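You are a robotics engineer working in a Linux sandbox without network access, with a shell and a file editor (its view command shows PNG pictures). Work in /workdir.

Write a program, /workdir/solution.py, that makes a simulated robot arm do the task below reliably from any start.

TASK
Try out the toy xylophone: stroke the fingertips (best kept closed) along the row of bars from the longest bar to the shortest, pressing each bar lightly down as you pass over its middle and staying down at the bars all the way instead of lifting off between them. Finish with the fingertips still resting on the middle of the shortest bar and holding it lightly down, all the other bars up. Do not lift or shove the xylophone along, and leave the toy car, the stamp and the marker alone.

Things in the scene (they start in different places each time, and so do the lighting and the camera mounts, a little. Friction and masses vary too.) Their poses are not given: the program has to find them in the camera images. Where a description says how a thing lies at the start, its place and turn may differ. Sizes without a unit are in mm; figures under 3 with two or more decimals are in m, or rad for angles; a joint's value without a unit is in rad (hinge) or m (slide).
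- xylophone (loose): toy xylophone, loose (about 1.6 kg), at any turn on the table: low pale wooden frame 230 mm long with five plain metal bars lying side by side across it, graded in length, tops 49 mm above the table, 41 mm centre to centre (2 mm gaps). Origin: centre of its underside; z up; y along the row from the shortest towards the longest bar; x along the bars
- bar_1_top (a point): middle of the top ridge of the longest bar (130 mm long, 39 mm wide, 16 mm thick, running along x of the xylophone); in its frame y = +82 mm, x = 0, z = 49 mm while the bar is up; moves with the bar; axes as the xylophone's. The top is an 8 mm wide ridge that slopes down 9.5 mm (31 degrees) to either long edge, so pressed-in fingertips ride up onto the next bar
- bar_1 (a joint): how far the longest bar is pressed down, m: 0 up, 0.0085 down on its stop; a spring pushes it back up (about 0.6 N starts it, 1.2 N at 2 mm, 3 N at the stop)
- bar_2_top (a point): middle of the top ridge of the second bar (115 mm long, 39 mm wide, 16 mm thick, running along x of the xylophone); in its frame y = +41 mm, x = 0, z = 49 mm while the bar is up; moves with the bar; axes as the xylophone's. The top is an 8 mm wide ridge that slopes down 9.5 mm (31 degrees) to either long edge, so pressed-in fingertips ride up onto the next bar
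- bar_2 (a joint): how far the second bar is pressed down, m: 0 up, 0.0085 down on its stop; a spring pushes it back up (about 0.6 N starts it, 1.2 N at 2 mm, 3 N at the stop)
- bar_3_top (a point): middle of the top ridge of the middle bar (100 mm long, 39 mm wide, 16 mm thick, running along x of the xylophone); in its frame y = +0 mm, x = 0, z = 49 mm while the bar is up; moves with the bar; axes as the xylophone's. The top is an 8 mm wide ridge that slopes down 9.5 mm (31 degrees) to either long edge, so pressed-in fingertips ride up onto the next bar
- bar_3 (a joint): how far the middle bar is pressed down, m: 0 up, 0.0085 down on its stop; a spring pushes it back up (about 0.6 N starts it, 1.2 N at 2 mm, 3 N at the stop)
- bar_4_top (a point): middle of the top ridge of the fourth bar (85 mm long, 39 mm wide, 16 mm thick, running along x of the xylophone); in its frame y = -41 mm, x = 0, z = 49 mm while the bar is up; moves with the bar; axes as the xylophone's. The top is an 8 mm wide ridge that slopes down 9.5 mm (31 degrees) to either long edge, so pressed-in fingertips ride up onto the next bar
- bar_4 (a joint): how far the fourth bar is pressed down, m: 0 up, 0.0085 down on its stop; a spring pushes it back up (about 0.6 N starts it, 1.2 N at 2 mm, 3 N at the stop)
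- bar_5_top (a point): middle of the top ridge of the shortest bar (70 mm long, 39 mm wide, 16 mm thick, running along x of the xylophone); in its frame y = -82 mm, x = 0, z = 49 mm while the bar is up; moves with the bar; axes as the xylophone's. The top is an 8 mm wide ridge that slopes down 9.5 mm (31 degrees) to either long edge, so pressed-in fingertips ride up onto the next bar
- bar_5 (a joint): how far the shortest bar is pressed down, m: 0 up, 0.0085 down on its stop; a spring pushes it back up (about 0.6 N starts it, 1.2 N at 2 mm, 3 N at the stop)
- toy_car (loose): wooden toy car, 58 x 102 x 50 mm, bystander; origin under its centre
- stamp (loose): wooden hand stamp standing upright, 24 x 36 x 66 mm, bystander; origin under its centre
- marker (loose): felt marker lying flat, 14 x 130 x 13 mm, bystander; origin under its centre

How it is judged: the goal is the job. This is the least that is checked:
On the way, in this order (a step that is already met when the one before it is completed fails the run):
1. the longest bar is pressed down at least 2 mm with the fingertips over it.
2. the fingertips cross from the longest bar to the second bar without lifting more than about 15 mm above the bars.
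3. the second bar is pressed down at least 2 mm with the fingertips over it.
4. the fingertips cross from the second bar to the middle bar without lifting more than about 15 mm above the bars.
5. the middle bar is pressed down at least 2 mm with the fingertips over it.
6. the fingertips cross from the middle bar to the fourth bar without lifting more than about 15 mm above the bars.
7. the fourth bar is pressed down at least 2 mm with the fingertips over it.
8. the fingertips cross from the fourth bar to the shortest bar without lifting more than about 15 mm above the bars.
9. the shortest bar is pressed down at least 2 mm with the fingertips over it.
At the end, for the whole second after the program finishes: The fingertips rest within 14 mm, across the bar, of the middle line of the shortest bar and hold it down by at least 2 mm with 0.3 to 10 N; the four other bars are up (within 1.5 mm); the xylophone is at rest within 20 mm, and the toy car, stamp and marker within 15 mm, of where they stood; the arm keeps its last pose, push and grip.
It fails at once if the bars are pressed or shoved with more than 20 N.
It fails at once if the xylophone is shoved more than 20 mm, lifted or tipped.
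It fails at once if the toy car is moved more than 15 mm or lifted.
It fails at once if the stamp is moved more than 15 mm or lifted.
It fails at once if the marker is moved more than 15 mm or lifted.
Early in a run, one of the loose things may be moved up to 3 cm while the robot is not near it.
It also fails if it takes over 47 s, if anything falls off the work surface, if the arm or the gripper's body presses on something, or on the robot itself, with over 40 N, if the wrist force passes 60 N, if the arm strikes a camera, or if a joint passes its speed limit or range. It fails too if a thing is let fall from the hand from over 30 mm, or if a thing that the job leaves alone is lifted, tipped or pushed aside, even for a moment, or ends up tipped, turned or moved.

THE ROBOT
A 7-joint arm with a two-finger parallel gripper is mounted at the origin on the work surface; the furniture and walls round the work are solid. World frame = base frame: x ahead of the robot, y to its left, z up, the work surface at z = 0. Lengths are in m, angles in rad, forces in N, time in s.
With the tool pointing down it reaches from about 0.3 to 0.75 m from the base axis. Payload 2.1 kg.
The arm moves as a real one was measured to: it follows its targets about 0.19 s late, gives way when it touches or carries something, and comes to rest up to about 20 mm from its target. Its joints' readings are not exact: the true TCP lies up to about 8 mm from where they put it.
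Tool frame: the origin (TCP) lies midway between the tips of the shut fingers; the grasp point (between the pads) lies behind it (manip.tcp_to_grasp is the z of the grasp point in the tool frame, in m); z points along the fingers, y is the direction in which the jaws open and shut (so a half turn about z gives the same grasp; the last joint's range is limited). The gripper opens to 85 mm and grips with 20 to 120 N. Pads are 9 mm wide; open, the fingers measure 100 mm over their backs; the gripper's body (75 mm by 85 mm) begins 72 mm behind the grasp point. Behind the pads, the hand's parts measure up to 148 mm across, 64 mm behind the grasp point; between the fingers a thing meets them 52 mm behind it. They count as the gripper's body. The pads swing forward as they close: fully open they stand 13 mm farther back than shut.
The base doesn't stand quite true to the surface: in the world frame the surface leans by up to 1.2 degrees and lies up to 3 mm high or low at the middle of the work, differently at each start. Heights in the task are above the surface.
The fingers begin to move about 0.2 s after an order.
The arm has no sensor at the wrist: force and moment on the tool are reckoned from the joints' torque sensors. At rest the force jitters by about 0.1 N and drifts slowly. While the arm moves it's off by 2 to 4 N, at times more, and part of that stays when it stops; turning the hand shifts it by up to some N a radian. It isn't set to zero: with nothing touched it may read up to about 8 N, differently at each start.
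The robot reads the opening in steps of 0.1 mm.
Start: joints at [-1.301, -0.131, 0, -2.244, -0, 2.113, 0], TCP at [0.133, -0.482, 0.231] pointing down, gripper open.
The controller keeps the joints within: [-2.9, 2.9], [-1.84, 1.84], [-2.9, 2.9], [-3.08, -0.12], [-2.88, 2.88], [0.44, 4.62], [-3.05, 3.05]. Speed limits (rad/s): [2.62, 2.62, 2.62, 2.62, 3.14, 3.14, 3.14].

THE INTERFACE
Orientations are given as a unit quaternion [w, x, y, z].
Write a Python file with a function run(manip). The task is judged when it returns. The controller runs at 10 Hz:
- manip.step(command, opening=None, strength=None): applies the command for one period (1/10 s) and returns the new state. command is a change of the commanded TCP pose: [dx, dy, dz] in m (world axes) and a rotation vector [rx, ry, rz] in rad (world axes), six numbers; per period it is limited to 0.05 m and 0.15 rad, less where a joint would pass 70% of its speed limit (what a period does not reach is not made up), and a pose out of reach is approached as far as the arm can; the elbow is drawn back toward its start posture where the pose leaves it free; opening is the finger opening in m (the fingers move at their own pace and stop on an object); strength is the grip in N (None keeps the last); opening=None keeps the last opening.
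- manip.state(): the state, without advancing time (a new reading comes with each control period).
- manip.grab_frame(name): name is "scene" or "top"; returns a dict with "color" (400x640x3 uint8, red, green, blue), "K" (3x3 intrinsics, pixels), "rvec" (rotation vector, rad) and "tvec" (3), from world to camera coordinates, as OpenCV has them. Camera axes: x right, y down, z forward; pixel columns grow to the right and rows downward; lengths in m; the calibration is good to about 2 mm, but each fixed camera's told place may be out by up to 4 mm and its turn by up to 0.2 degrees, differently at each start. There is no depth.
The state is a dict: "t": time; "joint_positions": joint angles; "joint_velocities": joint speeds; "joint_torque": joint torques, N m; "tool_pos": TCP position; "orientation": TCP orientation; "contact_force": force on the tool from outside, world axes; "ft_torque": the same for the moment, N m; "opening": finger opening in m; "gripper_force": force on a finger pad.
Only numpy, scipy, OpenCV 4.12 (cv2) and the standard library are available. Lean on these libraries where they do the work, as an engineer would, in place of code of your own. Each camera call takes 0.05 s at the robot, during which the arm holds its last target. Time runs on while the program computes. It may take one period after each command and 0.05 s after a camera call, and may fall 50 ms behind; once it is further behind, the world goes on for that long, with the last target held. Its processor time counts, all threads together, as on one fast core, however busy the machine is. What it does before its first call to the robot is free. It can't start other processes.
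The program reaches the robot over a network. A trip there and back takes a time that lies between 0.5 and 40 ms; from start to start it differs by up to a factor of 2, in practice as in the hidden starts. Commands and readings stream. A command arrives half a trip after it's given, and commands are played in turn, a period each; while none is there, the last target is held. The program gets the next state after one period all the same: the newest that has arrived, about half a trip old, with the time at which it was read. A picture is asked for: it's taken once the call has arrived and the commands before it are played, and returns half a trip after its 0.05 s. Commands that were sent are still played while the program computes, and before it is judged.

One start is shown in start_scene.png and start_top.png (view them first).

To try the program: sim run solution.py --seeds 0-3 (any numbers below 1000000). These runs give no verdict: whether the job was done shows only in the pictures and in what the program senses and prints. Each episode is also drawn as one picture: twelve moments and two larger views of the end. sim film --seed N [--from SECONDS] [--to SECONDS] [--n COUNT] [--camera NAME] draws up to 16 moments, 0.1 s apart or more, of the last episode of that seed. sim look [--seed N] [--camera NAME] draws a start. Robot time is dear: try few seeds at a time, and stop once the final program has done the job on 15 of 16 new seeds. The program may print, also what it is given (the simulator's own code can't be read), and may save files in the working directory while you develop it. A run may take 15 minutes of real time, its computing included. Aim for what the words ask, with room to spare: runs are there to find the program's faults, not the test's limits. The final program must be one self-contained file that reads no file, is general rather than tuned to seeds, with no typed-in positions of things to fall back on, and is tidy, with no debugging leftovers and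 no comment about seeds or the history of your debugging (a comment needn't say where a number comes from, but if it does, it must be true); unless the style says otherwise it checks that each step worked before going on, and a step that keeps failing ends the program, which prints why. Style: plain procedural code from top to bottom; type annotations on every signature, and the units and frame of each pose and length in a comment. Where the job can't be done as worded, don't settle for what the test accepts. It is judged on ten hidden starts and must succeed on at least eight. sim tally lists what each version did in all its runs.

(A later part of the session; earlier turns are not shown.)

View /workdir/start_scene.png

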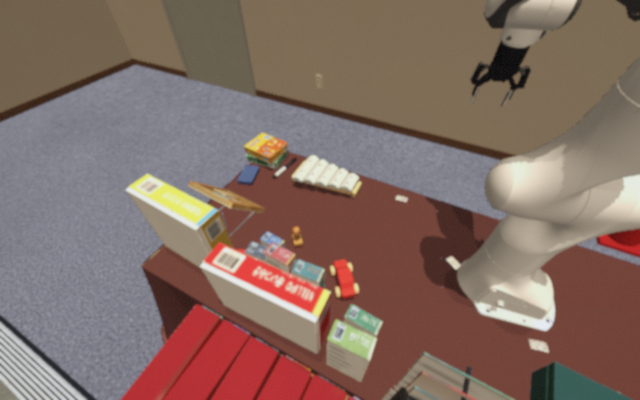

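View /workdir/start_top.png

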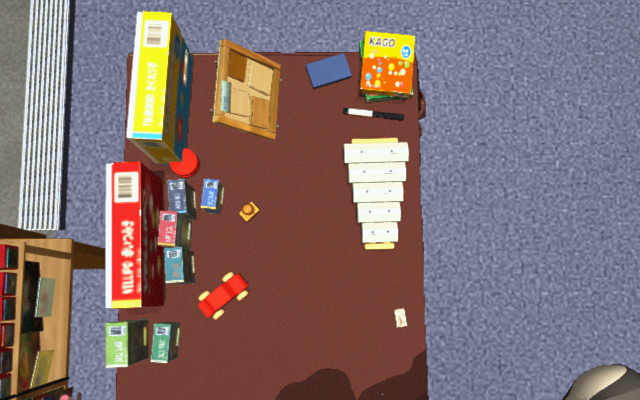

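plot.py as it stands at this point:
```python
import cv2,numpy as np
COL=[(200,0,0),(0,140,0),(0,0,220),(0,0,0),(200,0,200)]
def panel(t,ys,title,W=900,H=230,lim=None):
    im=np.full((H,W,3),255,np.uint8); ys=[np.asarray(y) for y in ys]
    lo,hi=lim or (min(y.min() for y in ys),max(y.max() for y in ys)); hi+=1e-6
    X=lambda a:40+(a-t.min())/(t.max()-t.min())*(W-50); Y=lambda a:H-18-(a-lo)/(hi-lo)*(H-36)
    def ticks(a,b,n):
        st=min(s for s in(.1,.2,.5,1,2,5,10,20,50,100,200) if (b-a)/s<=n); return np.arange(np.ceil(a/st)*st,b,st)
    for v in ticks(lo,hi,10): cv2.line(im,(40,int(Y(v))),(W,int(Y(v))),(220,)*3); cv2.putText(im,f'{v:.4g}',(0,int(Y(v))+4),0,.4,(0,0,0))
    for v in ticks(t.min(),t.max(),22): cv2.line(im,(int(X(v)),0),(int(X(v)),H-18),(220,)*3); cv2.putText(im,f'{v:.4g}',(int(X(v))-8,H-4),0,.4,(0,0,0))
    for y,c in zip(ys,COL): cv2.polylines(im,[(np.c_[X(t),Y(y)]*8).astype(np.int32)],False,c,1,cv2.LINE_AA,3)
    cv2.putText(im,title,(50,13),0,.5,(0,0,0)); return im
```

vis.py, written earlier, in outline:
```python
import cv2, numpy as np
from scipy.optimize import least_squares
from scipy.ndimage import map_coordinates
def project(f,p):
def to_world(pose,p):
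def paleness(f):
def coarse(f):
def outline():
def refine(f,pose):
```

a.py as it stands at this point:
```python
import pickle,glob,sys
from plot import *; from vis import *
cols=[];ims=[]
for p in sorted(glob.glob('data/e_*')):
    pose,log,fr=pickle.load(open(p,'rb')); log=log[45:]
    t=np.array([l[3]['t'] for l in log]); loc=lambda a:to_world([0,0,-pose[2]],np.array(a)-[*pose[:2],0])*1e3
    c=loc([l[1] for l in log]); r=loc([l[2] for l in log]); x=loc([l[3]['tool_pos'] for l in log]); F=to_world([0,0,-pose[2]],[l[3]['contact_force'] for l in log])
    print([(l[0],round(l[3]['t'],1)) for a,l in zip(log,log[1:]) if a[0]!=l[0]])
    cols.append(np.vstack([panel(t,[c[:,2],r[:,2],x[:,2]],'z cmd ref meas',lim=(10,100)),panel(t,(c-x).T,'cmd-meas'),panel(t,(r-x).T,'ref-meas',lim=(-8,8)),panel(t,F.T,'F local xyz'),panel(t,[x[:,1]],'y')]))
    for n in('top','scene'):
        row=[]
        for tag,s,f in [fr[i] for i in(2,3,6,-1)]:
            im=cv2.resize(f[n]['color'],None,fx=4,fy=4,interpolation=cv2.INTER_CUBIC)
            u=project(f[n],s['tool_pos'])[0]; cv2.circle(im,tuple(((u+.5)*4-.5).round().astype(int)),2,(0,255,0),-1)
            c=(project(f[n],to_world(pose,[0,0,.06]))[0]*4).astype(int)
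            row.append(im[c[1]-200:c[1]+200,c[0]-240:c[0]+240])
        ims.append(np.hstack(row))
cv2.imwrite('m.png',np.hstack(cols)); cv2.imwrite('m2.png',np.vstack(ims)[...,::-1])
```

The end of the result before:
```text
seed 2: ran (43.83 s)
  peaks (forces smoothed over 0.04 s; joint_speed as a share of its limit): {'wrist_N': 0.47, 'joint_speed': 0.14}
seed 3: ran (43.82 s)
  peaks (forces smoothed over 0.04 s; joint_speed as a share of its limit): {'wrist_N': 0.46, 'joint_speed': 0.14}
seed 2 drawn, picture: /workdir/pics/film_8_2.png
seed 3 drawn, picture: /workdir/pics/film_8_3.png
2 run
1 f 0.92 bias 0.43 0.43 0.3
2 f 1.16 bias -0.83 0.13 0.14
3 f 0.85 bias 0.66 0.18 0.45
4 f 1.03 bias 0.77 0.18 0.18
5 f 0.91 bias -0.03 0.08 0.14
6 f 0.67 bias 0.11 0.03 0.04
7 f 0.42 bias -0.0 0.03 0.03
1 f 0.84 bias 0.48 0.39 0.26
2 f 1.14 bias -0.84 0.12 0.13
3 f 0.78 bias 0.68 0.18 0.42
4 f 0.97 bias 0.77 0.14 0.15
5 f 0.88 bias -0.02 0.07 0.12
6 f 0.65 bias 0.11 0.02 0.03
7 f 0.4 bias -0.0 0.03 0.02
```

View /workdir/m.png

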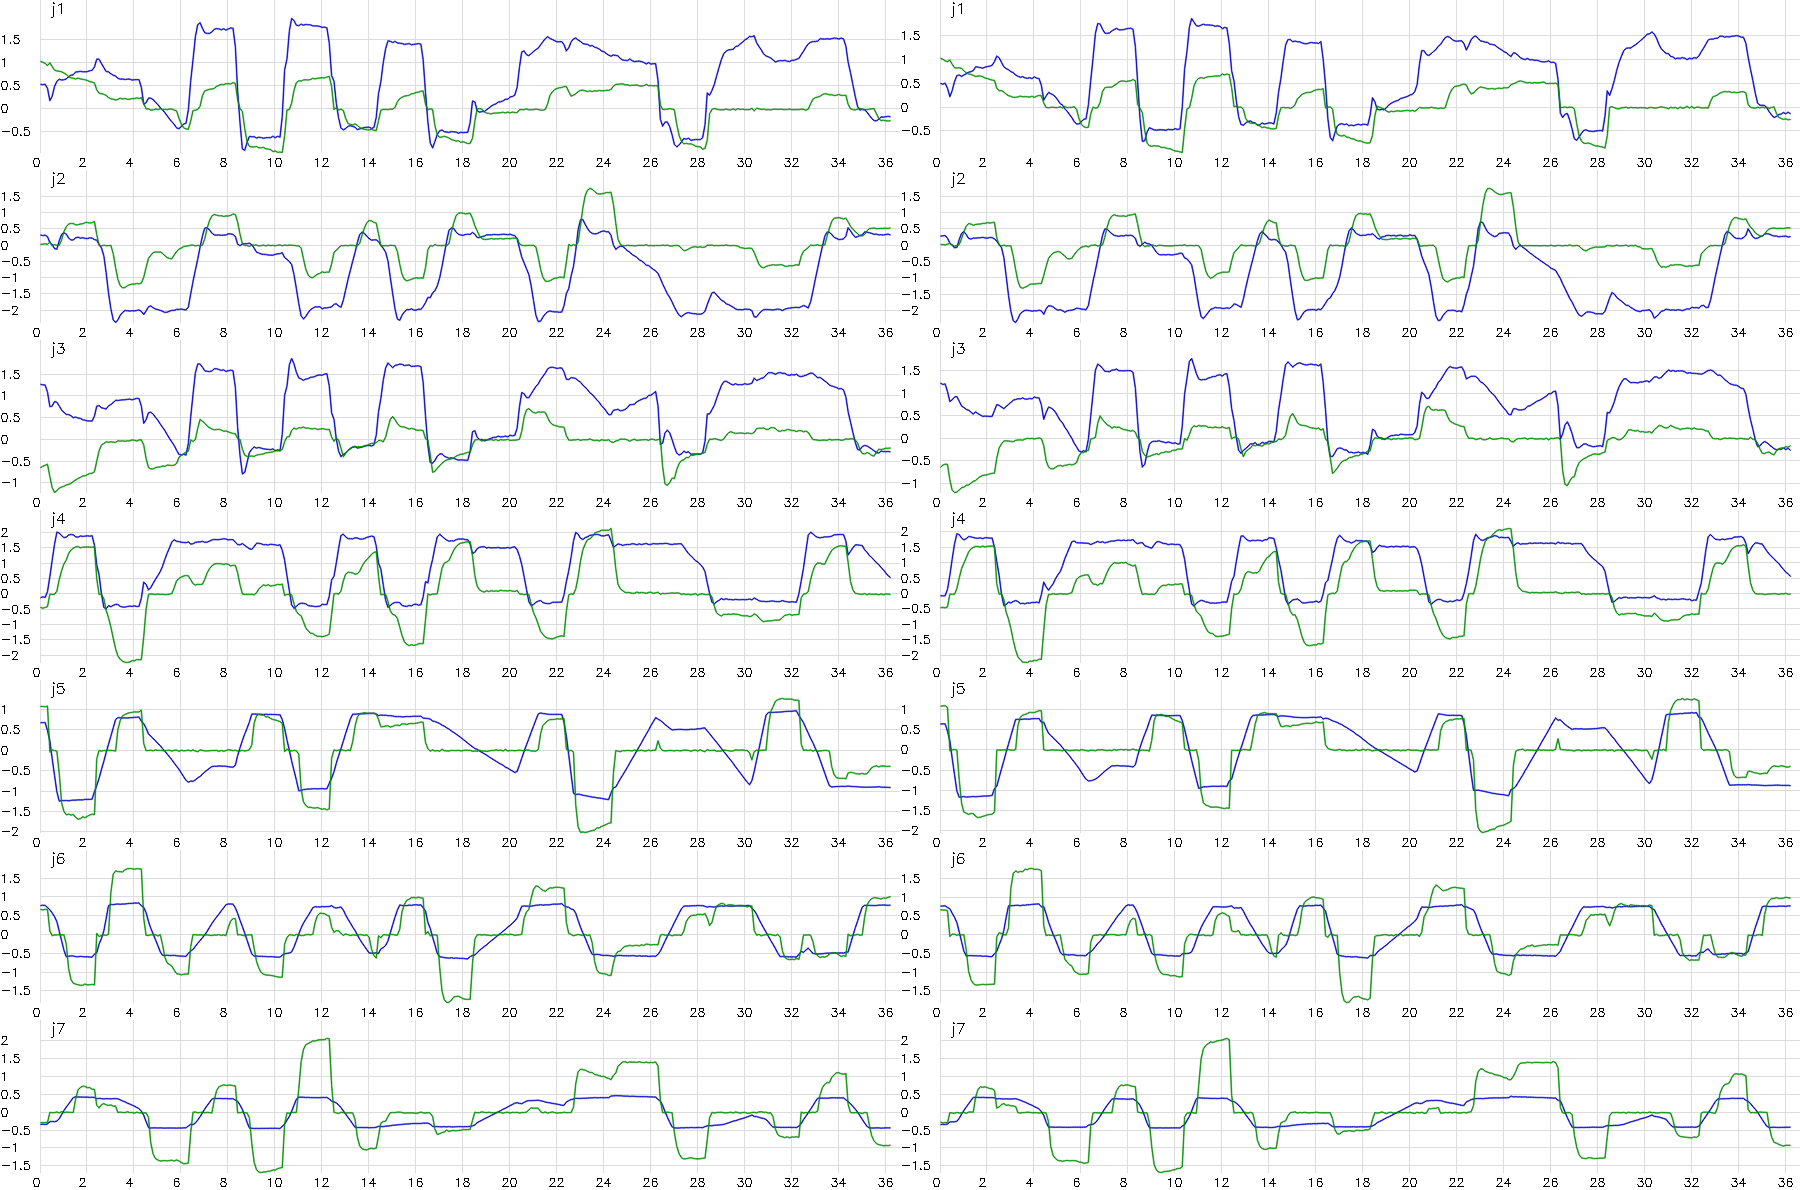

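```bash
cd /workdir; cat > body2.py <<'E'
import pickle,time
L=.107+.19143
Kq=np.diag([40,30,50,25,35,25,10.]);Kx=np.diag([400,400,400,15,15,15.]);FR=np.array([1,1.15,1,1,.9,.66,.41])
def run(m):
    log=[]
    f=m.grab_frame('top')
    pose=refine(f,coarse(f)[1])[0]; print(pose)
    s=m.state(); cmd=s['tool_pos'].copy(); Rc=R0=Rot.from_quat(s['orientation'],scalar_first=True)
    trim=np.zeros(6); hist=[cmd]*3
    def send(p,R,tag,ref):
        nonlocal cmd,s,Rc,hist
        s=m.step(np.r_[p-cmd,(R*Rc.inv()).as_rotvec()],opening=0,strength=60); cmd=p.copy();Rc=R; log.append((tag,cmd,hist[-1]*.2+.8*hist[-2],s))
    W=Rot.from_euler('z',pose[2]).as_matrix()
    def track(ref,tag,gain):
        nonlocal trim
        q=s['joint_positions'];J=fk(q,L)[2];Jf=fk(q)[2]
        e=np.r_[hist[-2]*.7+.3*hist[-3]-s['tool_pos'],(R1*Rot.from_quat(s['orientation'],scalar_first=True).inv()).as_rotvec()]
        g=W@(np.array(gain)*(W.T@e[:3]))
        trim+=np.r_[g,.1*e[3:]]
        v=np.r_[(ref-hist[-1])*10+3*g,.5*e[3:]]
        sl=J@np.linalg.solve(Jf.T@Kx@Jf+Kq,FR*np.tanh(np.linalg.pinv(J)@v/.005))
        hist.append(ref); o=trim+sl
        send(ref+o[:3],Rot.from_rotvec(o[3:])*R1,tag,ref)
    tgt=to_world(pose,[0,.082+YO,.075])
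    ya=np.arctan2(*R0.as_matrix()[[1,0],0]); nat=ya+np.arctan2(tgt[1],tgt[0])-np.arctan2(cmd[1],cmd[0])
    yaw=nat+(pose[2]+TURN-nat+np.pi/2)%np.pi-np.pi/2
    R1=Rot.from_rotvec(-W[:,0]*np.radians(TILT))*Rot.from_euler('xz',[np.pi,yaw]); rv=(R1*R0.inv()).as_rotvec()
    print('tool z in toy frame',W.T@R1.as_matrix()[:,2])
    p0=cmd.copy(); up=tgt+[0,0,.08]; n=30; sm=lambda u:u*u*(3-2*u)
    for i in range(n): hist.append(p0+(up-p0)*sm((i+1)/n)); send(hist[-1],Rot.from_rotvec(rv*sm((i+1)/n))*R0,'go',None)
    for i in range(20): track(up+(tgt-up)*sm((i+1)/20),'down',[.2,.2,.2])
    for i in range(10): track(tgt,'wait',[.2,.2,.2])
    ref=tgt.copy();zs=[]
    for i in range(60):
        ref=ref-[0,0,.001]; track(ref,'touch',[.2,.2,0]); zs.append(s['tool_pos'][2])
        if i>10 and zs[-3]-zs[-1]<.0004: break
    zt=zs[-1]+.0085; print('top',zt); hist+= [np.r_[ref[:2],zs[-1]]]*3; z0=zs[-1]
    for i in range(15): track(np.r_[ref[:2],z0+(.0085-DEPTH)*min(1,(i+1)/6)],'ease',[.2,.2,.25])
    n=160
    for i in range(n):
        u=.164*(i+1)/n
        d=np.interp(u%.041,*PROF) if PROF else DEPTH
        track(to_world(pose,[0,.082+YO-u,zt-d]),'stroke',[.2,.02,.25])
    for i in range(15): track(hist[-1],'end',[.1,.1,.2])
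    f2=m.grab_frame('top')
    pickle.dump((pose,log,[f,f2]),open(f'data/x_{NAME}.pkl','wb'))
E
mk(){ (sed '/^if __name__/,$d' vis.py; cat kin.py; echo "NAME='$1';TURN=$2;TILT=$3;DEPTH=$4;PROF=$5;YO=.005"; cat body2.py) > x_$1.py; }
# tool z is tipped towards the stroke direction (ski) for TILT>0
mk A 0 0 .004 None; mk B 0 15 .004 None; mk C np.pi/2 22 .004 None; mk D np.pi/2 0 .005 '([0,.004,.017,.031,.034,.039,.041],[.005,.005,.0045,0,0,.005,.005])'
for k in A B C D; do sim run x_$k.py --seeds 0; done
cat > c.py <<'E'
import pickle,glob,sys
from plot import *; from vis import *
cols=[]
for k in sys.argv[1:]:
    pose,log,fr=pickle.load(open(f'data/x_{k}.pkl','rb')); log=log[50:]
    t=np.array([l[3]['t'] for l in log]); loc=lambda a:to_world([0,0,-pose[2]],np.array(a)-[*pose[:2],0])*1e3
    c=loc([l[1] for l in log]); r=loc([l[2] for l in log]); x=loc([l[3]['tool_pos'] for l in log]); F=to_world([0,0,-pose[2]],[l[3]['contact_force'] for l in log]);F-=F[10:25].mean(0)
    cols.append(np.vstack([panel(t,[c[:,2],r[:,2],x[:,2]],k+' z cmd ref meas',lim=(35,60),H=190),panel(t,(r-x).T,'ref-meas',lim=(-15,5),H=190),panel(t,F.T,'F local xyz',H=190),panel(-x[:,1],[x[:,2],F[:,1]+40],'z, Fy+40 vs -y',lim=(37,56),H=190)]))
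cv2.imwrite('m.png',np.vstack([np.hstack(cols[i:i+2]) for i in range(0,len(cols),2)]))
E
python3 c.py A B C D
```

View /workdir/m.png

```text
seed 0: ran (30.63 s, 0.06 s of it while the program computed)
  peaks (forces smoothed over 0.04 s; joint_speed as a share of its limit): {'wrist_N': 9.34, 'joint_speed': 0.13}
  printed:
    [ 0.51907913 -0.06290255  2.2682254 ]
    tool z in toy frame [ 3.45222779e-32  1.22464680e-16 -1.00000000e+00]
    top 0.05140161278819188
seed 0 drawn, picture: /workdir/pics/film_9_0.png
1 run
seed 0: ran (30.47 s)
  peaks (forces smoothed over 0.04 s; joint_speed as a share of its limit): {'wrist_N': 7.62, 'joint_speed': 0.15}
  printed:
    [ 0.51907913 -0.06290255  2.2682254 ]
    tool z in toy frame [-9.59873073e-18 -2.58819045e-01 -9.65925826e-01]
    top 0.05213618225459329
seed 0 drawn, picture: /workdir/pics/film_10_0.png
1 run
seed 0: ran (30.37 s)
  peaks (forces smoothed over 0.04 s; joint_speed as a share of its limit): {'wrist_N': 7.76, 'joint_speed': 0.23}
  printed:
    [ 0.51907913 -0.06290255  2.2682254 ]
    tool z in toy frame [-8.02275008e-17 -3.74606593e-01 -9.27183855e-01]
    top 0.052887811377825715
seed 0 drawn, picture: /workdir/pics/film_11_0.png
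1 run
seed 0: ran (30.57 s)
  peaks (forces smoothed over 0.04 s; joint_speed as a share of its limit): {'wrist_N': 6.92, 'joint_speed': 0.17}
  printed:
    [ 0.51907913 -0.06290255  2.2682254 ]
    tool z in toy frame [-1.22464680e-16  1.34610878e-33 -1.00000000e+00]
    top 0.05141871331067465
seed 0 drawn, picture: /workdir/pics/film_12_0.png
1 run
```

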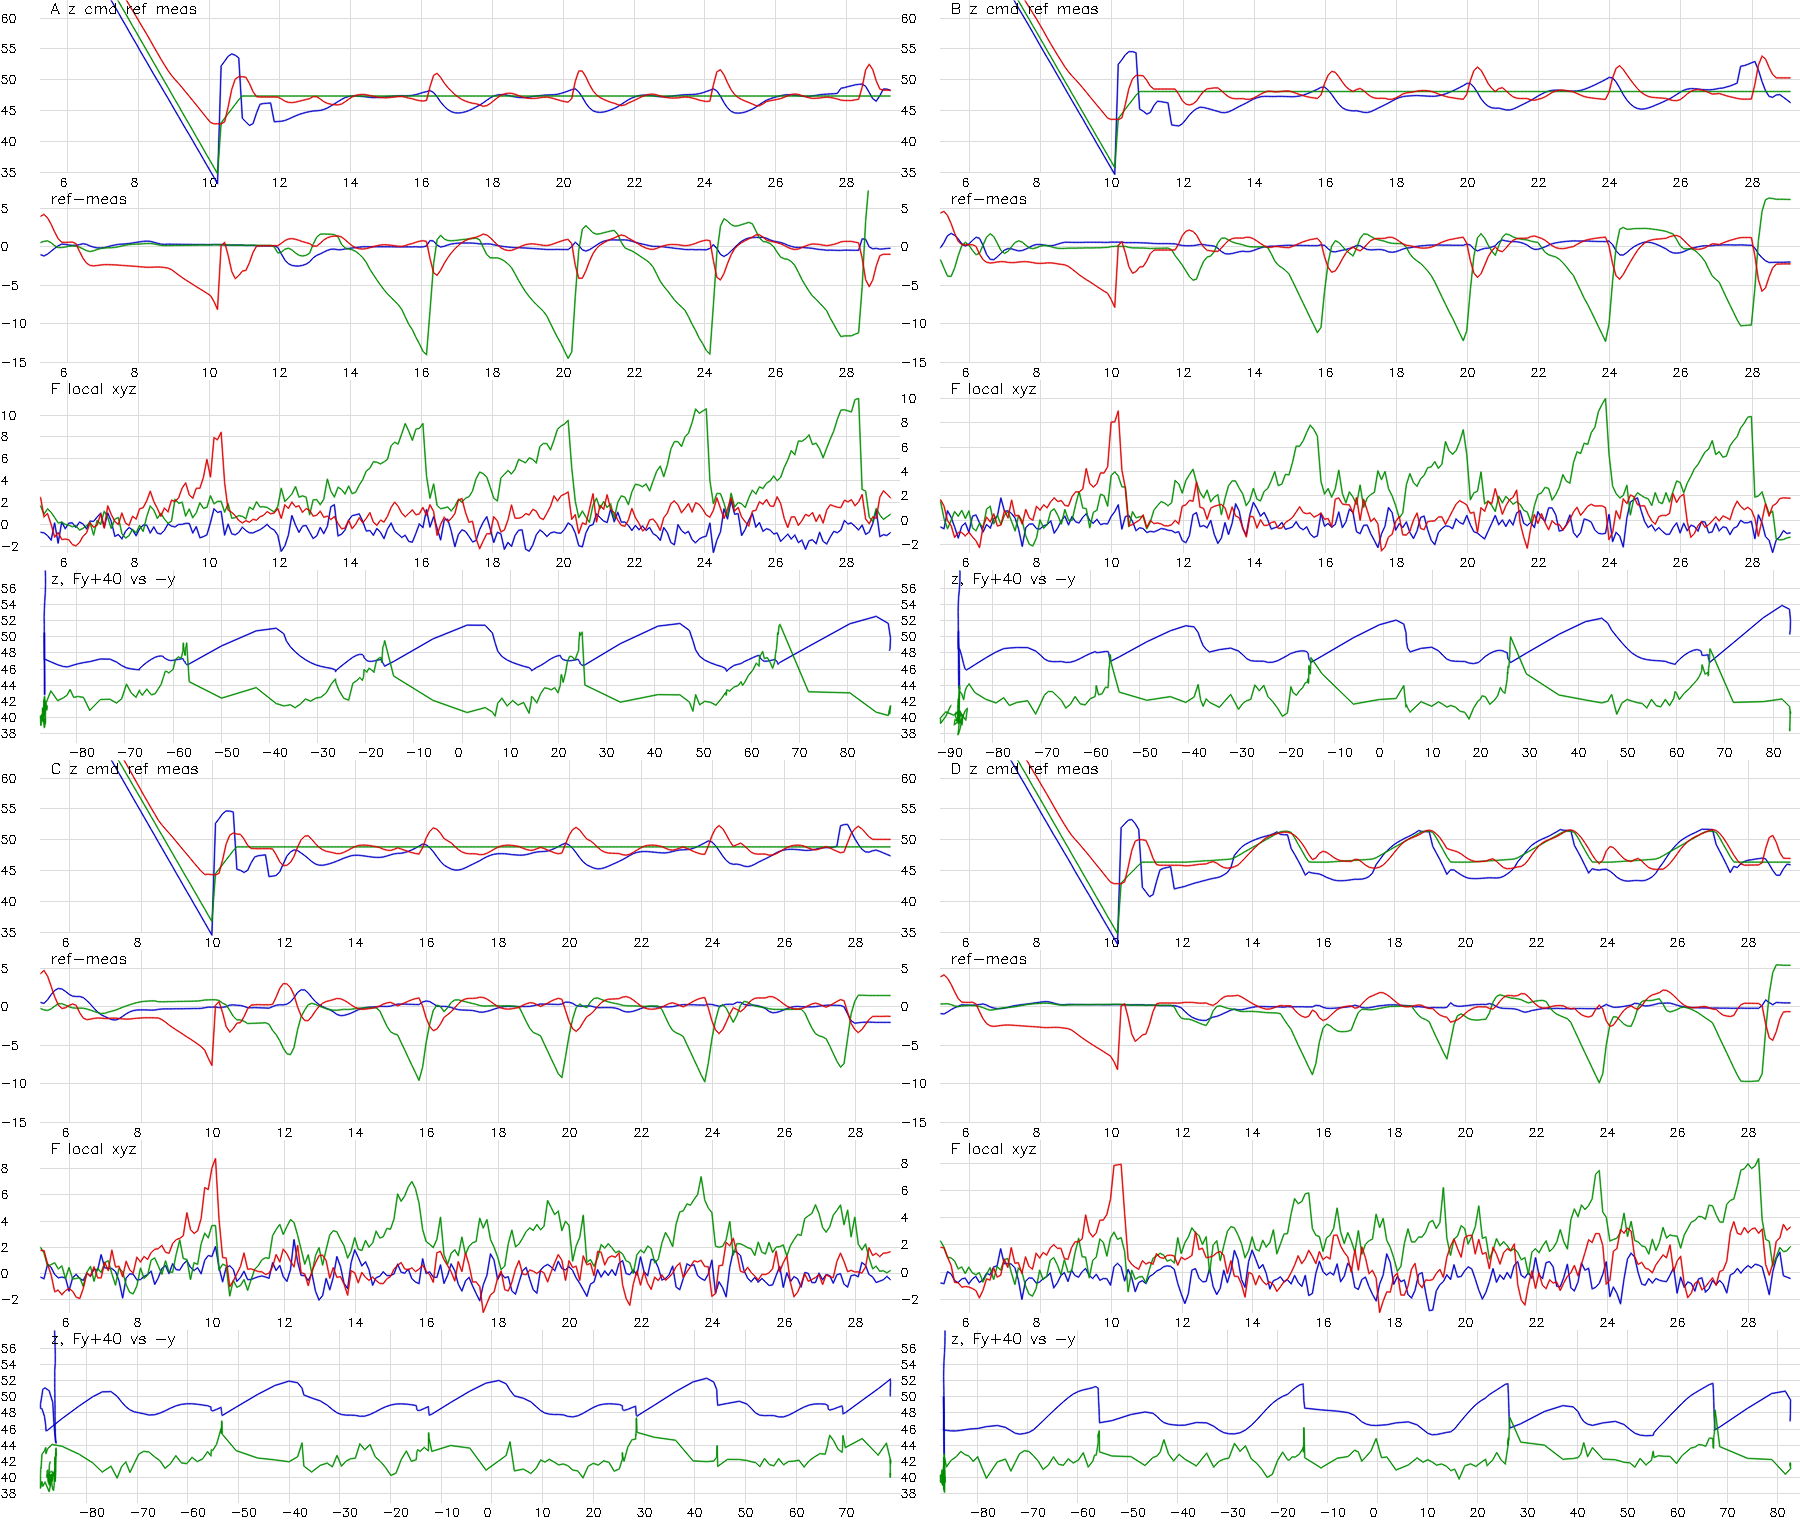

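```bash
cd /workdir; cat > d.py <<'E'
import pickle,sys
from vis import *
np.set_printoptions(precision=2,suppress=True,linewidth=200)
k=sys.argv[1];pose,log,fr=pickle.load(open(f'data/x_{k}.pkl','rb'))[:3]
loc=lambda a:to_world([0,0,-pose[2]],np.array(a)-[*pose[:2],0])*1e3
for l in log:
    s=l[3]
    if float(sys.argv[2])<s['t']<float(sys.argv[3]): print(l[0],round(s['t'],1),loc(l[1]),loc(l[2]),loc(s['tool_pos']),to_world([0,0,-pose[2]],s['contact_force']).round(1))
E
python3 d.py C 9.5 20.5; python3 d.py D 14 16.5;python3 d.py B 14 16.5
sed -i 's/^//' body2.py
mk(){ (sed '/^if __name__/,$d' vis.py; cat kin.py; echo "NAME='$1';TURN=$2;TILT=$3;DEPTH=$4;PROF=$5;YO=.006"; cat body2.py) > x_$1.py; }
mk E np.pi/2 20 .005 '([0,.003,.018,.033,.039,.041],[.005,.005,.005,0.0005,.001,.005])'; mk F 0 15 .005 '([0,.003,.018,.031,.039,.041],[.005,.005,.005,0.0005,.001,.005])'
for k in E F; do sim run x_$k.py --seeds 0; done; python3 c.py E F
```

View /workdir/m.png

```text
touch 9.6 [-8.24 83.98 38.61] [-0.  87.  40.8] [ 0.21 86.23 45.61] [ 0.7  4.2 -0.4]
touch 9.7 [-8.29 84.15 37.61] [-0.  87.  39.8] [ 0.19 86.18 44.93] [0.2 5.7 0.5]
touch 9.8 [-8.33 84.34 36.6 ] [-0.  87.  38.8] [ 0.11 86.09 44.43] [1.2 6.5 2.9]
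touch 9.9 [-8.34 84.54 35.59] [-0.  87.  37.8] [ 0.03 86.08 44.45] [1.6 6.2 2.7]
touch 10.0 [-8.31 84.67 34.59] [-0.  87.  36.8] [ 0.02 86.07 44.39] [1.5 7.1 4.4]
ease 10.1 [ 4.98 90.96 52.7 ] [-0.   87.   44.54] [ 0.   86.06 44.34] [2.3 7.1 5.1]
ease 10.2 [ 5.02 91.1  53.46] [-0.   87.   45.29] [ 0.09 86.17 44.59] [0.7 3.7 0.5]
ease 10.3 [ 5.02 91.29 54.28] [-0.   87.   46.04] [ 0.03 86.5  46.79] [-0.4  4.2 -2.5]
ease 10.4 [ 4.82 91.47 54.71] [-0.   87.   46.79] [-0.02 86.73 49.34] [ 0.7  4.1 -2.5]
ease 10.5 [ 4.44 91.33 54.69] [-0.   87.   47.54] [-0.24 87.44 50.79] [ 0.8  1.8 -4.7]
ease 10.6 [ 4.2  90.79 54.55] [-0.   87.   48.29] [-0.26 88.23 51.13] [ 0.5  2.9 -4.2]
ease 10.7 [-5.91 85.97 45.27] [-0.   87.   48.89] [-0.22 88.66 50.98] [-0.4  2.4 -3.7]
ease 10.8 [-5.38 85.55 45.07] [-0.   87.   48.89] [-0.19 88.69 50.92] [-0.1  2.5 -3.1]
ease 10.9 [-5.13 85.24 44.75] [-0.   87.   48.89] [-0.08 88.86 50.16] [ 0.4  3.  -2.1]
ease 11.0 [-4.5  84.89 45.07] [-0.   87.   48.89] [ 0.1  89.14 49.14] [-0.3  2.2 -3.3]
ease 11.1 [-3.41 84.7  46.3 ] [-0.   87.   48.89] [ 0.1  89.13 48.65] [-0.2  3.  -3.3]
ease 11.2 [-2.66 84.69 47.27] [-0.   87.   48.89] [ 0.09 89.12 48.6 ] [-0.1  3.8 -3.4]
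ease 11.3 [-2.59 84.32 47.45] [-0.   87.   48.89] [ 0.11 89.11 48.59] [-0.   4.1 -3.5]
ease 11.4 [-2.61 83.9  47.53] [-0.   87.   48.89] [ 0.12 89.08 48.6 ] [ 0.   4.5 -3.5]
ease 11.5 [-2.64 83.5  47.6 ] [-0.   87.   48.89] [ 0.14 89.06 48.6 ] [-0.1  4.7 -3.7]
stroke 11.6 [-6.46 78.31 44.06] [-0.   86.79 48.89] [ 0.15 89.04 48.6 ] [-0.1  4.6 -3.6]
stroke 11.7 [-6.49 77.25 44.13] [-0.   85.77 48.89] [-0.04 88.84 48.55] [ 1.   6.3 -3.1]
stroke 11.8 [-6.38 76.16 44.25] [-0.   84.74 48.89] [-0.22 88.34 47.61] [ 0.4  6.8 -2.2]
stroke 11.9 [-5.51 75.11 44.85] [-0.   83.72 48.89] [-0.28 88.11 46.47] [ 0.8  7.2 -2.8]
stroke 12.0 [-4.08 73.82 46.12] [ 0.   82.7  48.89] [-0.26 88.04 45.85] [-0.   6.4 -1.8]
stroke 12.1 [-3.45 72.7  47.39] [-0.   81.67 48.89] [-0.37 87.75 45.91] [-0.4  7.  -2.2]
stroke 12.2 [-3.47 71.59 48.08] [-0.   80.64 48.89] [-0.65 86.84 46.37] [ 0.5  7.6 -2.7]
stroke 12.3 [-3.71 70.46 48.37] [-0.   79.62 48.89] [-1.2  84.88 47.34] [ 2.8  7.4 -3.2]
stroke 12.4 [-4.15 69.34 48.28] [-0.   78.59 48.89] [-1.89 81.52 48.9 ] [ 1.1  6.4 -1.5]
stroke 12.5 [-4.61 68.22 47.89] [-0.   77.57 48.89] [-2.21 78.83 50.04] [ 0.1  5.3 -3.6]
stroke 12.6 [-4.59 67.09 47.48] [-0.   76.55 48.89] [-2.19 76.94 50.64] [ 0.   4.2 -3.7]
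stroke 12.7 [-4.33 66.05 46.99] [-0.   75.52 48.89] [-1.82 75.22 50.67] [-0.3  4.9 -4.6]
stroke 12.8 [-4.04 65.18 46.49] [-0.   74.49 48.89] [-1.21 74.03 50.11] [ 0.2  3.4 -3.5]
stroke 12.9 [-3.8  64.48 46.12] [-0.   73.47 48.89] [-0.68 73.14 49.39] [-1.1  4.8 -2.9]
stroke 13.0 [-3.63 63.78 45.93] [-0.   72.44 48.89] [-0.31 72.32 48.81] [-1.8  5.4 -2.3]
stroke 13.1 [-3.55 63.02 45.91] [-0.   71.42 48.89] [-0.04 71.48 48.41] [-1.5  4.1 -2.3]
stroke 13.2 [-3.54 62.17 46.01] [-0.   70.4  48.89] [ 0.18 70.62 48.18] [-0.2  5.3 -2.7]
stroke 13.3 [-3.58 61.27 46.17] [-0.   69.37 48.89] [ 0.36 69.72 48.06] [-1.   6.4 -4. ]
stroke 13.4 [-3.67 60.32 46.36] [-0.   68.34 48.89] [ 0.62 68.76 47.94] [-0.1  6.7 -3.2]
stroke 13.5 [-3.82 59.37 46.57] [-0.   67.32 48.89] [ 0.96 67.75 47.79] [ 1.5  6.6 -4. ]
stroke 13.6 [-4.03 58.42 46.82] [-0.   66.29 48.89] [ 1.12 66.65 47.82] [ 0.7  6.1 -3.9]
stroke 13.7 [-4.28 57.42 47.06] [-0.   65.27 48.89] [ 1.1  65.59 48.02] [-0.5  5.6 -4.5]
stroke 13.8 [-4.54 56.31 47.27] [-0.   64.24 48.89] [ 0.97 64.57 48.3 ] [-0.9  4.6 -5.3]
stroke 13.9 [-4.76 55.09 47.44] [-0.   63.22 48.89] [ 0.8  63.53 48.62] [ 1.   5.2 -3.5]
stroke 14.0 [-4.95 53.87 47.53] [-0.   62.19 48.89] [ 0.58 62.43 48.91] [ 2.   6.2 -3.6]
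stroke 14.1 [-5.08 52.8  47.52] [-0.   61.17 48.89] [ 0.37 61.35 49.1 ] [ 1.4  5.3 -4.4]
stroke 14.2 [-5.15 51.79 47.46] [-0.   60.14 48.89] [ 0.21 60.29 49.18] [ 0.8  5.2 -3.6]
stroke 14.3 [-5.18 50.82 47.38] [-0.   59.12 48.89] [ 0.1  59.24 49.17] [ 1.1  6.  -4. ]
stroke 14.4 [-5.18 49.86 47.3 ] [-0.   58.09 48.89] [ 0.03 58.21 49.11] [ 0.5  5.5 -4.2]
stroke 14.5 [-5.17 48.91 47.23] [-0.   57.07 48.89] [ 0.   57.18 49.02] [-0.7  5.8 -3.9]
stroke 14.6 [-5.15 47.96 47.19] [-0.   56.04 48.89] [-0.   56.17 48.92] [-0.1  6.7 -4.2]
stroke 14.7 [-5.13 46.97 47.18] [-0.   55.02 48.89] [-0.07 55.52 48.77] [ 0.   6.2 -4.4]
stroke 14.8 [-5.07 45.86 47.25] [-0.   54.   48.89] [-0.07 55.5  48.53] [ 0.3  6.3 -4.4]
stroke 14.9 [-4.99 44.66 47.41] [-0.   52.97 48.89] [-0.06 55.46 48.36] [ 0.1  6.9 -4.1]
stroke 15.0 [-4.92 43.48 47.59] [-0.   51.94 48.89] [-0.11 55.16 48.3 ] [ 0.1  6.8 -3.9]
stroke 15.1 [-4.85 42.39 47.75] [-0.   50.92 48.89] [-0.24 54.4  48.48] [ 0.2  7.6 -3.3]
stroke 15.2 [-4.8  41.31 47.84] [-0.   49.89 48.89] [-0.37 53.52 48.73] [ 0.9  9.5 -3. ]
stroke 15.3 [-4.75 40.23 47.86] [-0.   48.87 48.89] [-0.36 53.48 48.55] [ 0.3  9.  -2.8]
stroke 15.4 [-4.62 39.05 47.98] [-0.   47.85 48.89] [-0.36 53.44 48.35] [ 0.2  9.4 -3.3]
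stroke 15.5 [-4.45 37.86 48.16] [-0.   46.82 48.89] [-0.35 53.4  48.14] [ 0.5 10.1 -3.4]
stroke 15.6 [-4.25 36.62 48.4 ] [-0.   45.79 48.89] [-0.34 53.37 47.95] [-0.2 10.5 -3.2]
stroke 15.7 [-4.05 35.39 48.69] [-0.   44.77 48.89] [-0.32 53.33 47.81] [-0.4  9.9 -3.5]
stroke 15.8 [-3.89 34.13 49.01] [-0.   43.74 48.89] [-0.31 53.29 47.72] [-0.6  8.8 -3.3]
stroke 15.9 [-3.77 32.84 49.33] [-0.   42.72 48.89] [-0.64 50.54 48.76] [ 1.3  6.8 -3. ]
stroke 16.0 [-3.99 31.72 49.22] [ 0.   41.7  48.89] [-0.77 46.32 50.31] [ 0.2  5.9 -3.5]
stroke 16.1 [-4.12 30.63 48.78] [-0.   40.67 48.89] [-0.69 42.89 51.43] [ 0.3  5.7 -3.8]
stroke 16.2 [-4.1  29.6  48.11] [-0.   39.64 48.89] [-0.41 40.1  51.96] [-0.1  5.4 -4.3]
stroke 16.3 [-4.07 28.69 47.3 ] [-0.   38.62 48.89] [-0.12 38.4  51.76] [-0.1  6.1 -2.1]
stroke 16.4 [-4.06 27.87 46.53] [-0.   37.59 48.89] [-0.07 37.55 51.11] [ 0.9  7.7 -2. ]
stroke 16.5 [-4.03 27.02 45.93] [-0.   36.57 48.89] [-0.07 37.17 50.25] [-0.5  4.9 -2.6]
stroke 16.6 [-3.96 26.11 45.57] [-0.   35.54 48.89] [-0.04 35.66 49.88] [ 0.1  4.2 -3.1]
stroke 16.7 [-3.95 25.17 45.31] [-0.   34.52 48.89] [ 0.07 33.94 49.53] [ 0.9  5.  -3.5]
stroke 16.8 [-3.96 24.22 45.14] [-0.   33.49 48.89] [ 0.24 32.6  49.  ] [ 0.4  5.3 -4.2]
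stroke 16.9 [-3.97 23.26 45.13] [-0.   32.47 48.89] [ 0.35 31.55 48.47] [-0.6  4.8 -2.8]
stroke 17.0 [-3.98 22.28 45.26] [-0.   31.45 48.89] [ 0.39 30.64 48.07] [-1.1  6.2 -3.5]
stroke 17.1 [-4.01 21.28 45.5 ] [-0.   30.42 48.89] [ 0.41 29.75 47.85] [-0.4  4.9 -2.1]
stroke 17.2 [-4.07 20.27 45.79] [-0.   29.39 48.89] [ 0.43 28.84 47.78] [-0.1  5.5 -3. ]
stroke 17.3 [-4.17 19.24 46.07] [-0.   28.37 48.89] [ 0.46 27.92 47.78] [-0.7  5.8 -4.3]
stroke 17.4 [-4.27 18.21 46.35] [-0.   27.34 48.89] [ 0.55 27.01 47.74] [-1.3  5.9 -4.3]
stroke 17.5 [-4.38 17.17 46.64] [-0.   26.32 48.89] [ 0.67 26.13 47.63] [-1.9  7.7 -4.7]
stroke 17.6 [-4.49 16.13 46.97] [-0.   25.29 48.89] [ 0.67 25.17 47.65] [-0.7  6.9 -6.6]
stroke 17.7 [-4.61 15.09 47.29] [-0.   24.27 48.89] [ 0.58 24.14 47.86] [ 0.1  7.6 -6. ]
stroke 17.8 [-4.74 14.04 47.54] [ 0.   23.25 48.89] [ 0.45 23.1  48.16] [ 1.7  6.  -5.3]
stroke 17.9 [-4.87 12.98 47.7 ] [-0.   22.22 48.89] [ 0.29 22.07 48.51] [ 1.2  5.5 -5.1]
stroke 18.0 [-4.96 11.93 47.78] [-0.   21.19 48.89] [ 0.14 21.05 48.81] [-0.2  4.7 -4. ]
stroke 18.1 [-5.   10.88 47.8 ] [-0.   20.17 48.89] [ 0.02 20.03 49.03] [ 0.2  3.8 -3.5]
stroke 18.2 [-5.01  9.84 47.77] [-0.   19.14 48.89] [-0.05 19.01 49.14] [-0.1  4.  -4.9]
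stroke 18.3 [-4.99  8.82 47.7 ] [ 0.   18.12 48.89] [-0.07 17.98 49.17] [-0.   5.7 -5. ]
stroke 18.4 [-4.96  7.81 47.64] [-0.   17.09 48.89] [-0.06 16.97 49.12] [-1.1  6.8 -4.3]
stroke 18.5 [-4.93  6.8  47.59] [-0.   16.07 48.89] [-0.04 15.98 49.05] [-1.4  5.5 -3.3]
stroke 18.6 [-4.9   5.79 47.55] [-0.   15.04 48.89] [-0.03 15.04 48.95] [-0.5  5.7 -2.7]
stroke 18.7 [-4.87  4.77 47.55] [-0.   14.02 48.89] [-0.06 14.93 48.69] [ 0.4  6.2 -3.7]
stroke 18.8 [-4.77  3.68 47.63] [-0.   13.   48.89] [-0.06 14.88 48.48] [ 0.7  6.7 -3.7]
stroke 18.9 [-4.69  2.59 47.76] [ 0.   11.97 48.89] [-0.07 14.74 48.34] [-0.2  6.9 -3.4]
stroke 19.0 [-4.6   1.47 47.93] [ 0.   10.95 48.89] [-0.15 14.26 48.37] [-1.   6.7 -3.5]
stroke 19.1 [-4.56  0.36 48.06] [-0.    9.92 48.89] [-0.27 13.43 48.59] [-1.3  7.2 -3.7]
stroke 19.2 [-4.55 -0.74 48.12] [-0.    8.89 48.89] [-0.38 12.63 48.81] [ 0.5  6.8 -3.5]
stroke 19.3 [-4.52 -1.85 48.13] [-0.    7.87 48.89] [-0.37 12.6  48.63] [ 0.8  7.1 -3.6]
stroke 19.4 [-4.37 -3.02 48.23] [-0.    6.85 48.89] [-0.37 12.56 48.39] [ 0.9  9.  -4.3]
stroke 19.5 [-4.16 -4.2  48.4 ] [ 0.    5.82 48.89] [-0.35 12.53 48.14] [ 0.7  8.5 -3.5]
stroke 19.6 [-3.91 -5.41 48.65] [-0.    4.79 48.89] [-0.34 12.49 47.92] [ 0.4  7.9 -2.8]
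stroke 19.7 [-3.68 -6.64 48.94] [-0.    3.77 48.89] [-0.32 12.45 47.77] [ 1.1  8.2 -2.2]
stroke 19.8 [-3.55 -7.88 49.25] [-0.    2.74 48.89] [-0.39 11.93 47.89] [ 0.6  6.7 -2.7]
stroke 19.9 [-3.54 -9.08 49.47] [-0.    1.72 48.89] [-0.63  8.22 49.33] [ 0.5  7.4 -4.2]
stroke 20.0 [ -3.9  -10.07  49.2 ] [ 0.    0.7  48.89] [-0.62  4.44 50.74] [ 0.7  7.1 -2.7]
stroke 20.1 [ -4.05 -11.05  48.67] [ 0.   -0.33 48.89] [-0.47  1.25 51.72] [ 0.4  4.4 -3.2]
stroke 20.2 [ -4.1  -12.03  47.93] [-0.   -1.36 48.89] [-0.19 -1.27 52.04] [-0.1  5.6 -3.1]
stroke 20.3 [ -4.14 -12.98  47.13] [-0.   -2.38 48.89] [-0.08 -2.73 51.64] [-0.5  6.2 -4.2]
stroke 20.4 [ -4.13 -13.92  46.44] [-0.   -3.41 48.89] [-0.11 -3.49 50.85] [-1.   7.9 -2.3]
stroke 20.5 [ -4.05 -14.88  45.97] [-0.   -4.43 48.89] [-0.12 -4.35 50.15] [-1.5  4.3 -3. ]
stroke 14.1 [-0.67 56.4  50.09] [-0.   63.22 49.1 ] [-0.03 63.83 48.89] [ 1.4  5.6 -3.6]
stroke 14.2 [-0.72 55.34 50.3 ] [-0.   62.19 49.43] [-0.06 62.84 49.43] [ 0.7  5.5 -2.9]
stroke 14.3 [-0.75 54.29 50.49] [-0.   61.17 49.76] [-0.06 61.86 49.93] [ 1.   6.2 -3.3]
stroke 14.4 [-0.77 53.24 50.65] [-0.   60.14 50.09] [-0.04 60.88 50.38] [ 0.4  5.7 -3.5]
stroke 14.5 [-0.79 52.2  50.81] [-0.   59.12 50.42] [-0.02 59.88 50.69] [-0.8  6.1 -3.4]
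stroke 14.6 [-0.79 51.18 51.02] [-0.   58.09 50.75] [-0.02 58.87 50.89] [-0.2  7.  -3.5]
stroke 14.7 [-0.78 50.17 51.3 ] [-0.   57.07 51.07] [-0.02 57.86 51.03] [-0.1  5.2 -4. ]
stroke 14.8 [-1.15 49.04 50.91] [-0.   56.04 51.35] [ 0.01 56.94 51.16] [ 0.1  6.  -3.7]
stroke 14.9 [-1.34 47.92 50.86] [-0.   55.02 51.42] [ 0.03 56.63 51.28] [-0.3  6.7 -3.3]
stroke 15.0 [-1.42 46.81 50.87] [-0.   54.   51.42] [-0.04 56.27 51.26] [-0.1  6.7 -3.2]
stroke 15.1 [-5.49 43.08 48.62] [-0.   52.97 51.25] [-0.01 55.9  51.11] [-0.4  8.2 -2.7]
stroke 15.2 [-5.55 42.07 47.67] [-0.   51.94 50.36] [-0.03 55.88 50.76] [ 0.2  9.3 -2.1]
stroke 15.3 [-5.55 40.98 46.66] [-0.   50.92 49.34] [-0.03 55.84 50.23] [-0.3  8.9 -1.4]
stroke 15.4 [-5.54 39.87 45.53] [-0.   49.89 48.31] [-0.02 55.79 49.51] [-0.6  9.1 -2. ]
stroke 15.5 [-5.52 38.73 44.33] [-0.   48.87 47.29] [-0.01 55.73 48.64] [ 0.2  9.6 -1.7]
stroke 15.6 [-3.28 38.69 44.79] [-0.   47.85 46.46] [-0.01 55.68 47.67] [-1.3  9.7 -1. ]
stroke 15.7 [-3.   37.68 44.65] [-0.   46.82 46.42] [-0.01 55.61 46.83] [-1.1  7.1 -1.5]
stroke 15.8 [-2.93 36.49 44.56] [-0.   45.79 46.42] [-0.2  53.15 47.09] [ 0.4  6.6 -2. ]
stroke 15.9 [-2.66 35.57 44.49] [-0.   44.77 46.42] [-0.16 49.33 47.85] [ 1.2  6.5 -1.1]
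stroke 16.0 [-2.35 34.78 44.25] [-0.   43.74 46.42] [ 0.04 46.53 48.16] [ 0.5  5.4 -1.7]
stroke 16.1 [-2.08 34.01 43.93] [-0.   42.72 46.42] [ 0.17 44.96 48.01] [ 0.2  6.4 -1.5]
stroke 16.2 [-1.69 33.31 43.73] [ 0.   41.7  46.43] [ 0.19 44.12 47.62] [ 0.4  6.6 -1.7]
stroke 16.3 [-1.61 32.36 43.51] [-0.   40.67 46.47] [ 0.17 43.49 47.19] [0.2 7.1 0.1]
stroke 16.4 [-1.54 31.38 43.41] [-0.   39.64 46.51] [ 0.14 42.75 46.86] [1.  8.6 0.1]
stroke 16.5 [-1.49 30.38 43.39] [-0.   38.62 46.55] [ 0.09 41.83 46.67] [-0.3  6.8 -0.7]
stroke 14.1 [-3.58 52.53 47.13] [-0.   62.19 48.14] [ 0.28 62.19 47.36] [ 3.1  0.7 -2.6]
stroke 14.2 [-3.76 51.49 47.28] [-0.   61.17 48.14] [ 0.11 61.16 47.68] [ 2.5  0.6 -2. ]
stroke 14.3 [-3.91 50.45 47.35] [-0.   60.14 48.14] [-0.   60.12 47.98] [ 2.8  1.4 -2.4]
stroke 14.4 [-4.02 49.42 47.36] [-0.   59.12 48.14] [-0.06 59.17 48.18] [ 2.2  1.6 -2.4]
stroke 14.5 [-4.09 48.38 47.32] [-0.   58.09 48.14] [-0.1  58.97 48.18] [ 1.4  2.2 -2.2]
stroke 14.6 [-4.05 47.29 47.32] [-0.   57.07 48.14] [-0.08 58.89 48.08] [ 1.5  3.  -2.1]
stroke 14.7 [-4.01 46.2  47.34] [-0.   56.04 48.14] [-0.13 58.43 48.09] [ 1.6  1.9 -2.7]
stroke 14.8 [-4.   45.13 47.35] [-0.   55.02 48.14] [-0.18 57.7  48.16] [ 1.9  2.  -2.6]
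stroke 14.9 [-4.   44.06 47.34] [-0.   54.   48.14] [-0.2  57.03 48.22] [ 1.4  2.8 -2.2]
stroke 15.0 [-4.   42.98 47.31] [-0.   52.97 48.14] [-0.22 56.49 48.22] [ 1.5  2.7 -2. ]
stroke 15.1 [-3.96 41.88 47.28] [-0.   51.94 48.14] [-0.21 56.37 48.06] [ 1.6  3.8 -1.8]
stroke 15.2 [-3.87 40.72 47.32] [-0.   50.92 48.14] [-0.21 56.32 47.87] [ 2.   5.1 -1.3]
stroke 15.3 [-3.78 39.56 47.41] [-0.   49.89 48.14] [-0.2  56.26 47.66] [ 1.5  5.1 -0.9]
stroke 15.4 [-3.67 38.38 47.56] [-0.   48.87 48.14] [-0.19 56.19 47.47] [ 1.4  5.5 -1.4]
stroke 15.5 [-3.58 37.19 47.75] [-0.   47.85 48.14] [-0.18 56.12 47.31] [ 1.6  6.2 -1.5]
stroke 15.6 [-3.5  35.97 47.98] [-0.   46.82 48.14] [-0.18 56.06 47.18] [ 1.   6.8 -1.4]
stroke 15.7 [-3.42 34.73 48.23] [-0.   45.79 48.14] [-0.17 55.96 47.1 ] [ 0.7  6.5 -1.7]
stroke 15.8 [-3.35 33.46 48.51] [-0.   44.77 48.14] [-0.17 55.9  47.03] [ 0.8  5.9 -1.6]
stroke 15.9 [-3.29 32.17 48.8 ] [-0.   43.74 48.14] [-0.27 54.19 47.56] [ 2.7  2.2 -1.4]
stroke 16.0 [-3.45 31.01 48.86] [-0.   42.72 48.14] [-0.21 48.52 49.42] [ 1.6  1.2 -1.9]
stroke 16.1 [-3.95 30.06 48.38] [ 0.   41.7  48.14] [ 0.24 43.71 50.79] [ 1.9  1.6 -1.9]
stroke 16.2 [-4.26 29.12 47.66] [-0.   40.67 48.14] [ 0.59 40.57 51.4 ] [ 1.6  0.9 -2.5]
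stroke 16.3 [-4.49 28.17 46.83] [-0.   39.64 48.14] [ 0.64 38.84 51.26] [ 1.8  1.6 -0.3]
stroke 16.4 [-4.56 27.23 46.06] [-0.   38.62 48.14] [ 0.53 38.03 50.56] [ 2.8  3.1 -0.2]
stroke 16.5 [-4.43 26.28 45.51] [-0.   37.59 48.14] [ 0.43 37.52 49.68] [ 1.5  1.2 -0.7]
seed 0: ran (30.37 s)
  peaks (forces smoothed over 0.04 s; joint_speed as a share of its limit): {'wrist_N': 7.76, 'joint_speed': 0.23}
  printed:
    [ 0.51907913 -0.06290255  2.2682254 ]
    tool z in toy frame [-1.72756939e-16 -3.42020143e-01 -9.39692621e-01]
    top 0.052443594137561354
seed 0 drawn, picture: /workdir/pics/film_13_0.png
1 run
seed 0: ran (30.62 s, 0.05 s of it while the program computed)
  peaks (forces smoothed over 0.04 s; joint_speed as a share of its limit): {'wrist_N': 8.06, 'joint_speed': 0.15}
  printed:
    [ 0.51907913 -0.06290255  2.2682254 ]
    tool z in toy frame [-3.73543064e-17 -2.58819045e-01 -9.65925826e-01]
    top 0.05181748059398682
seed 0 drawn, picture: /workdir/pics/film_14_0.png
1 run
```

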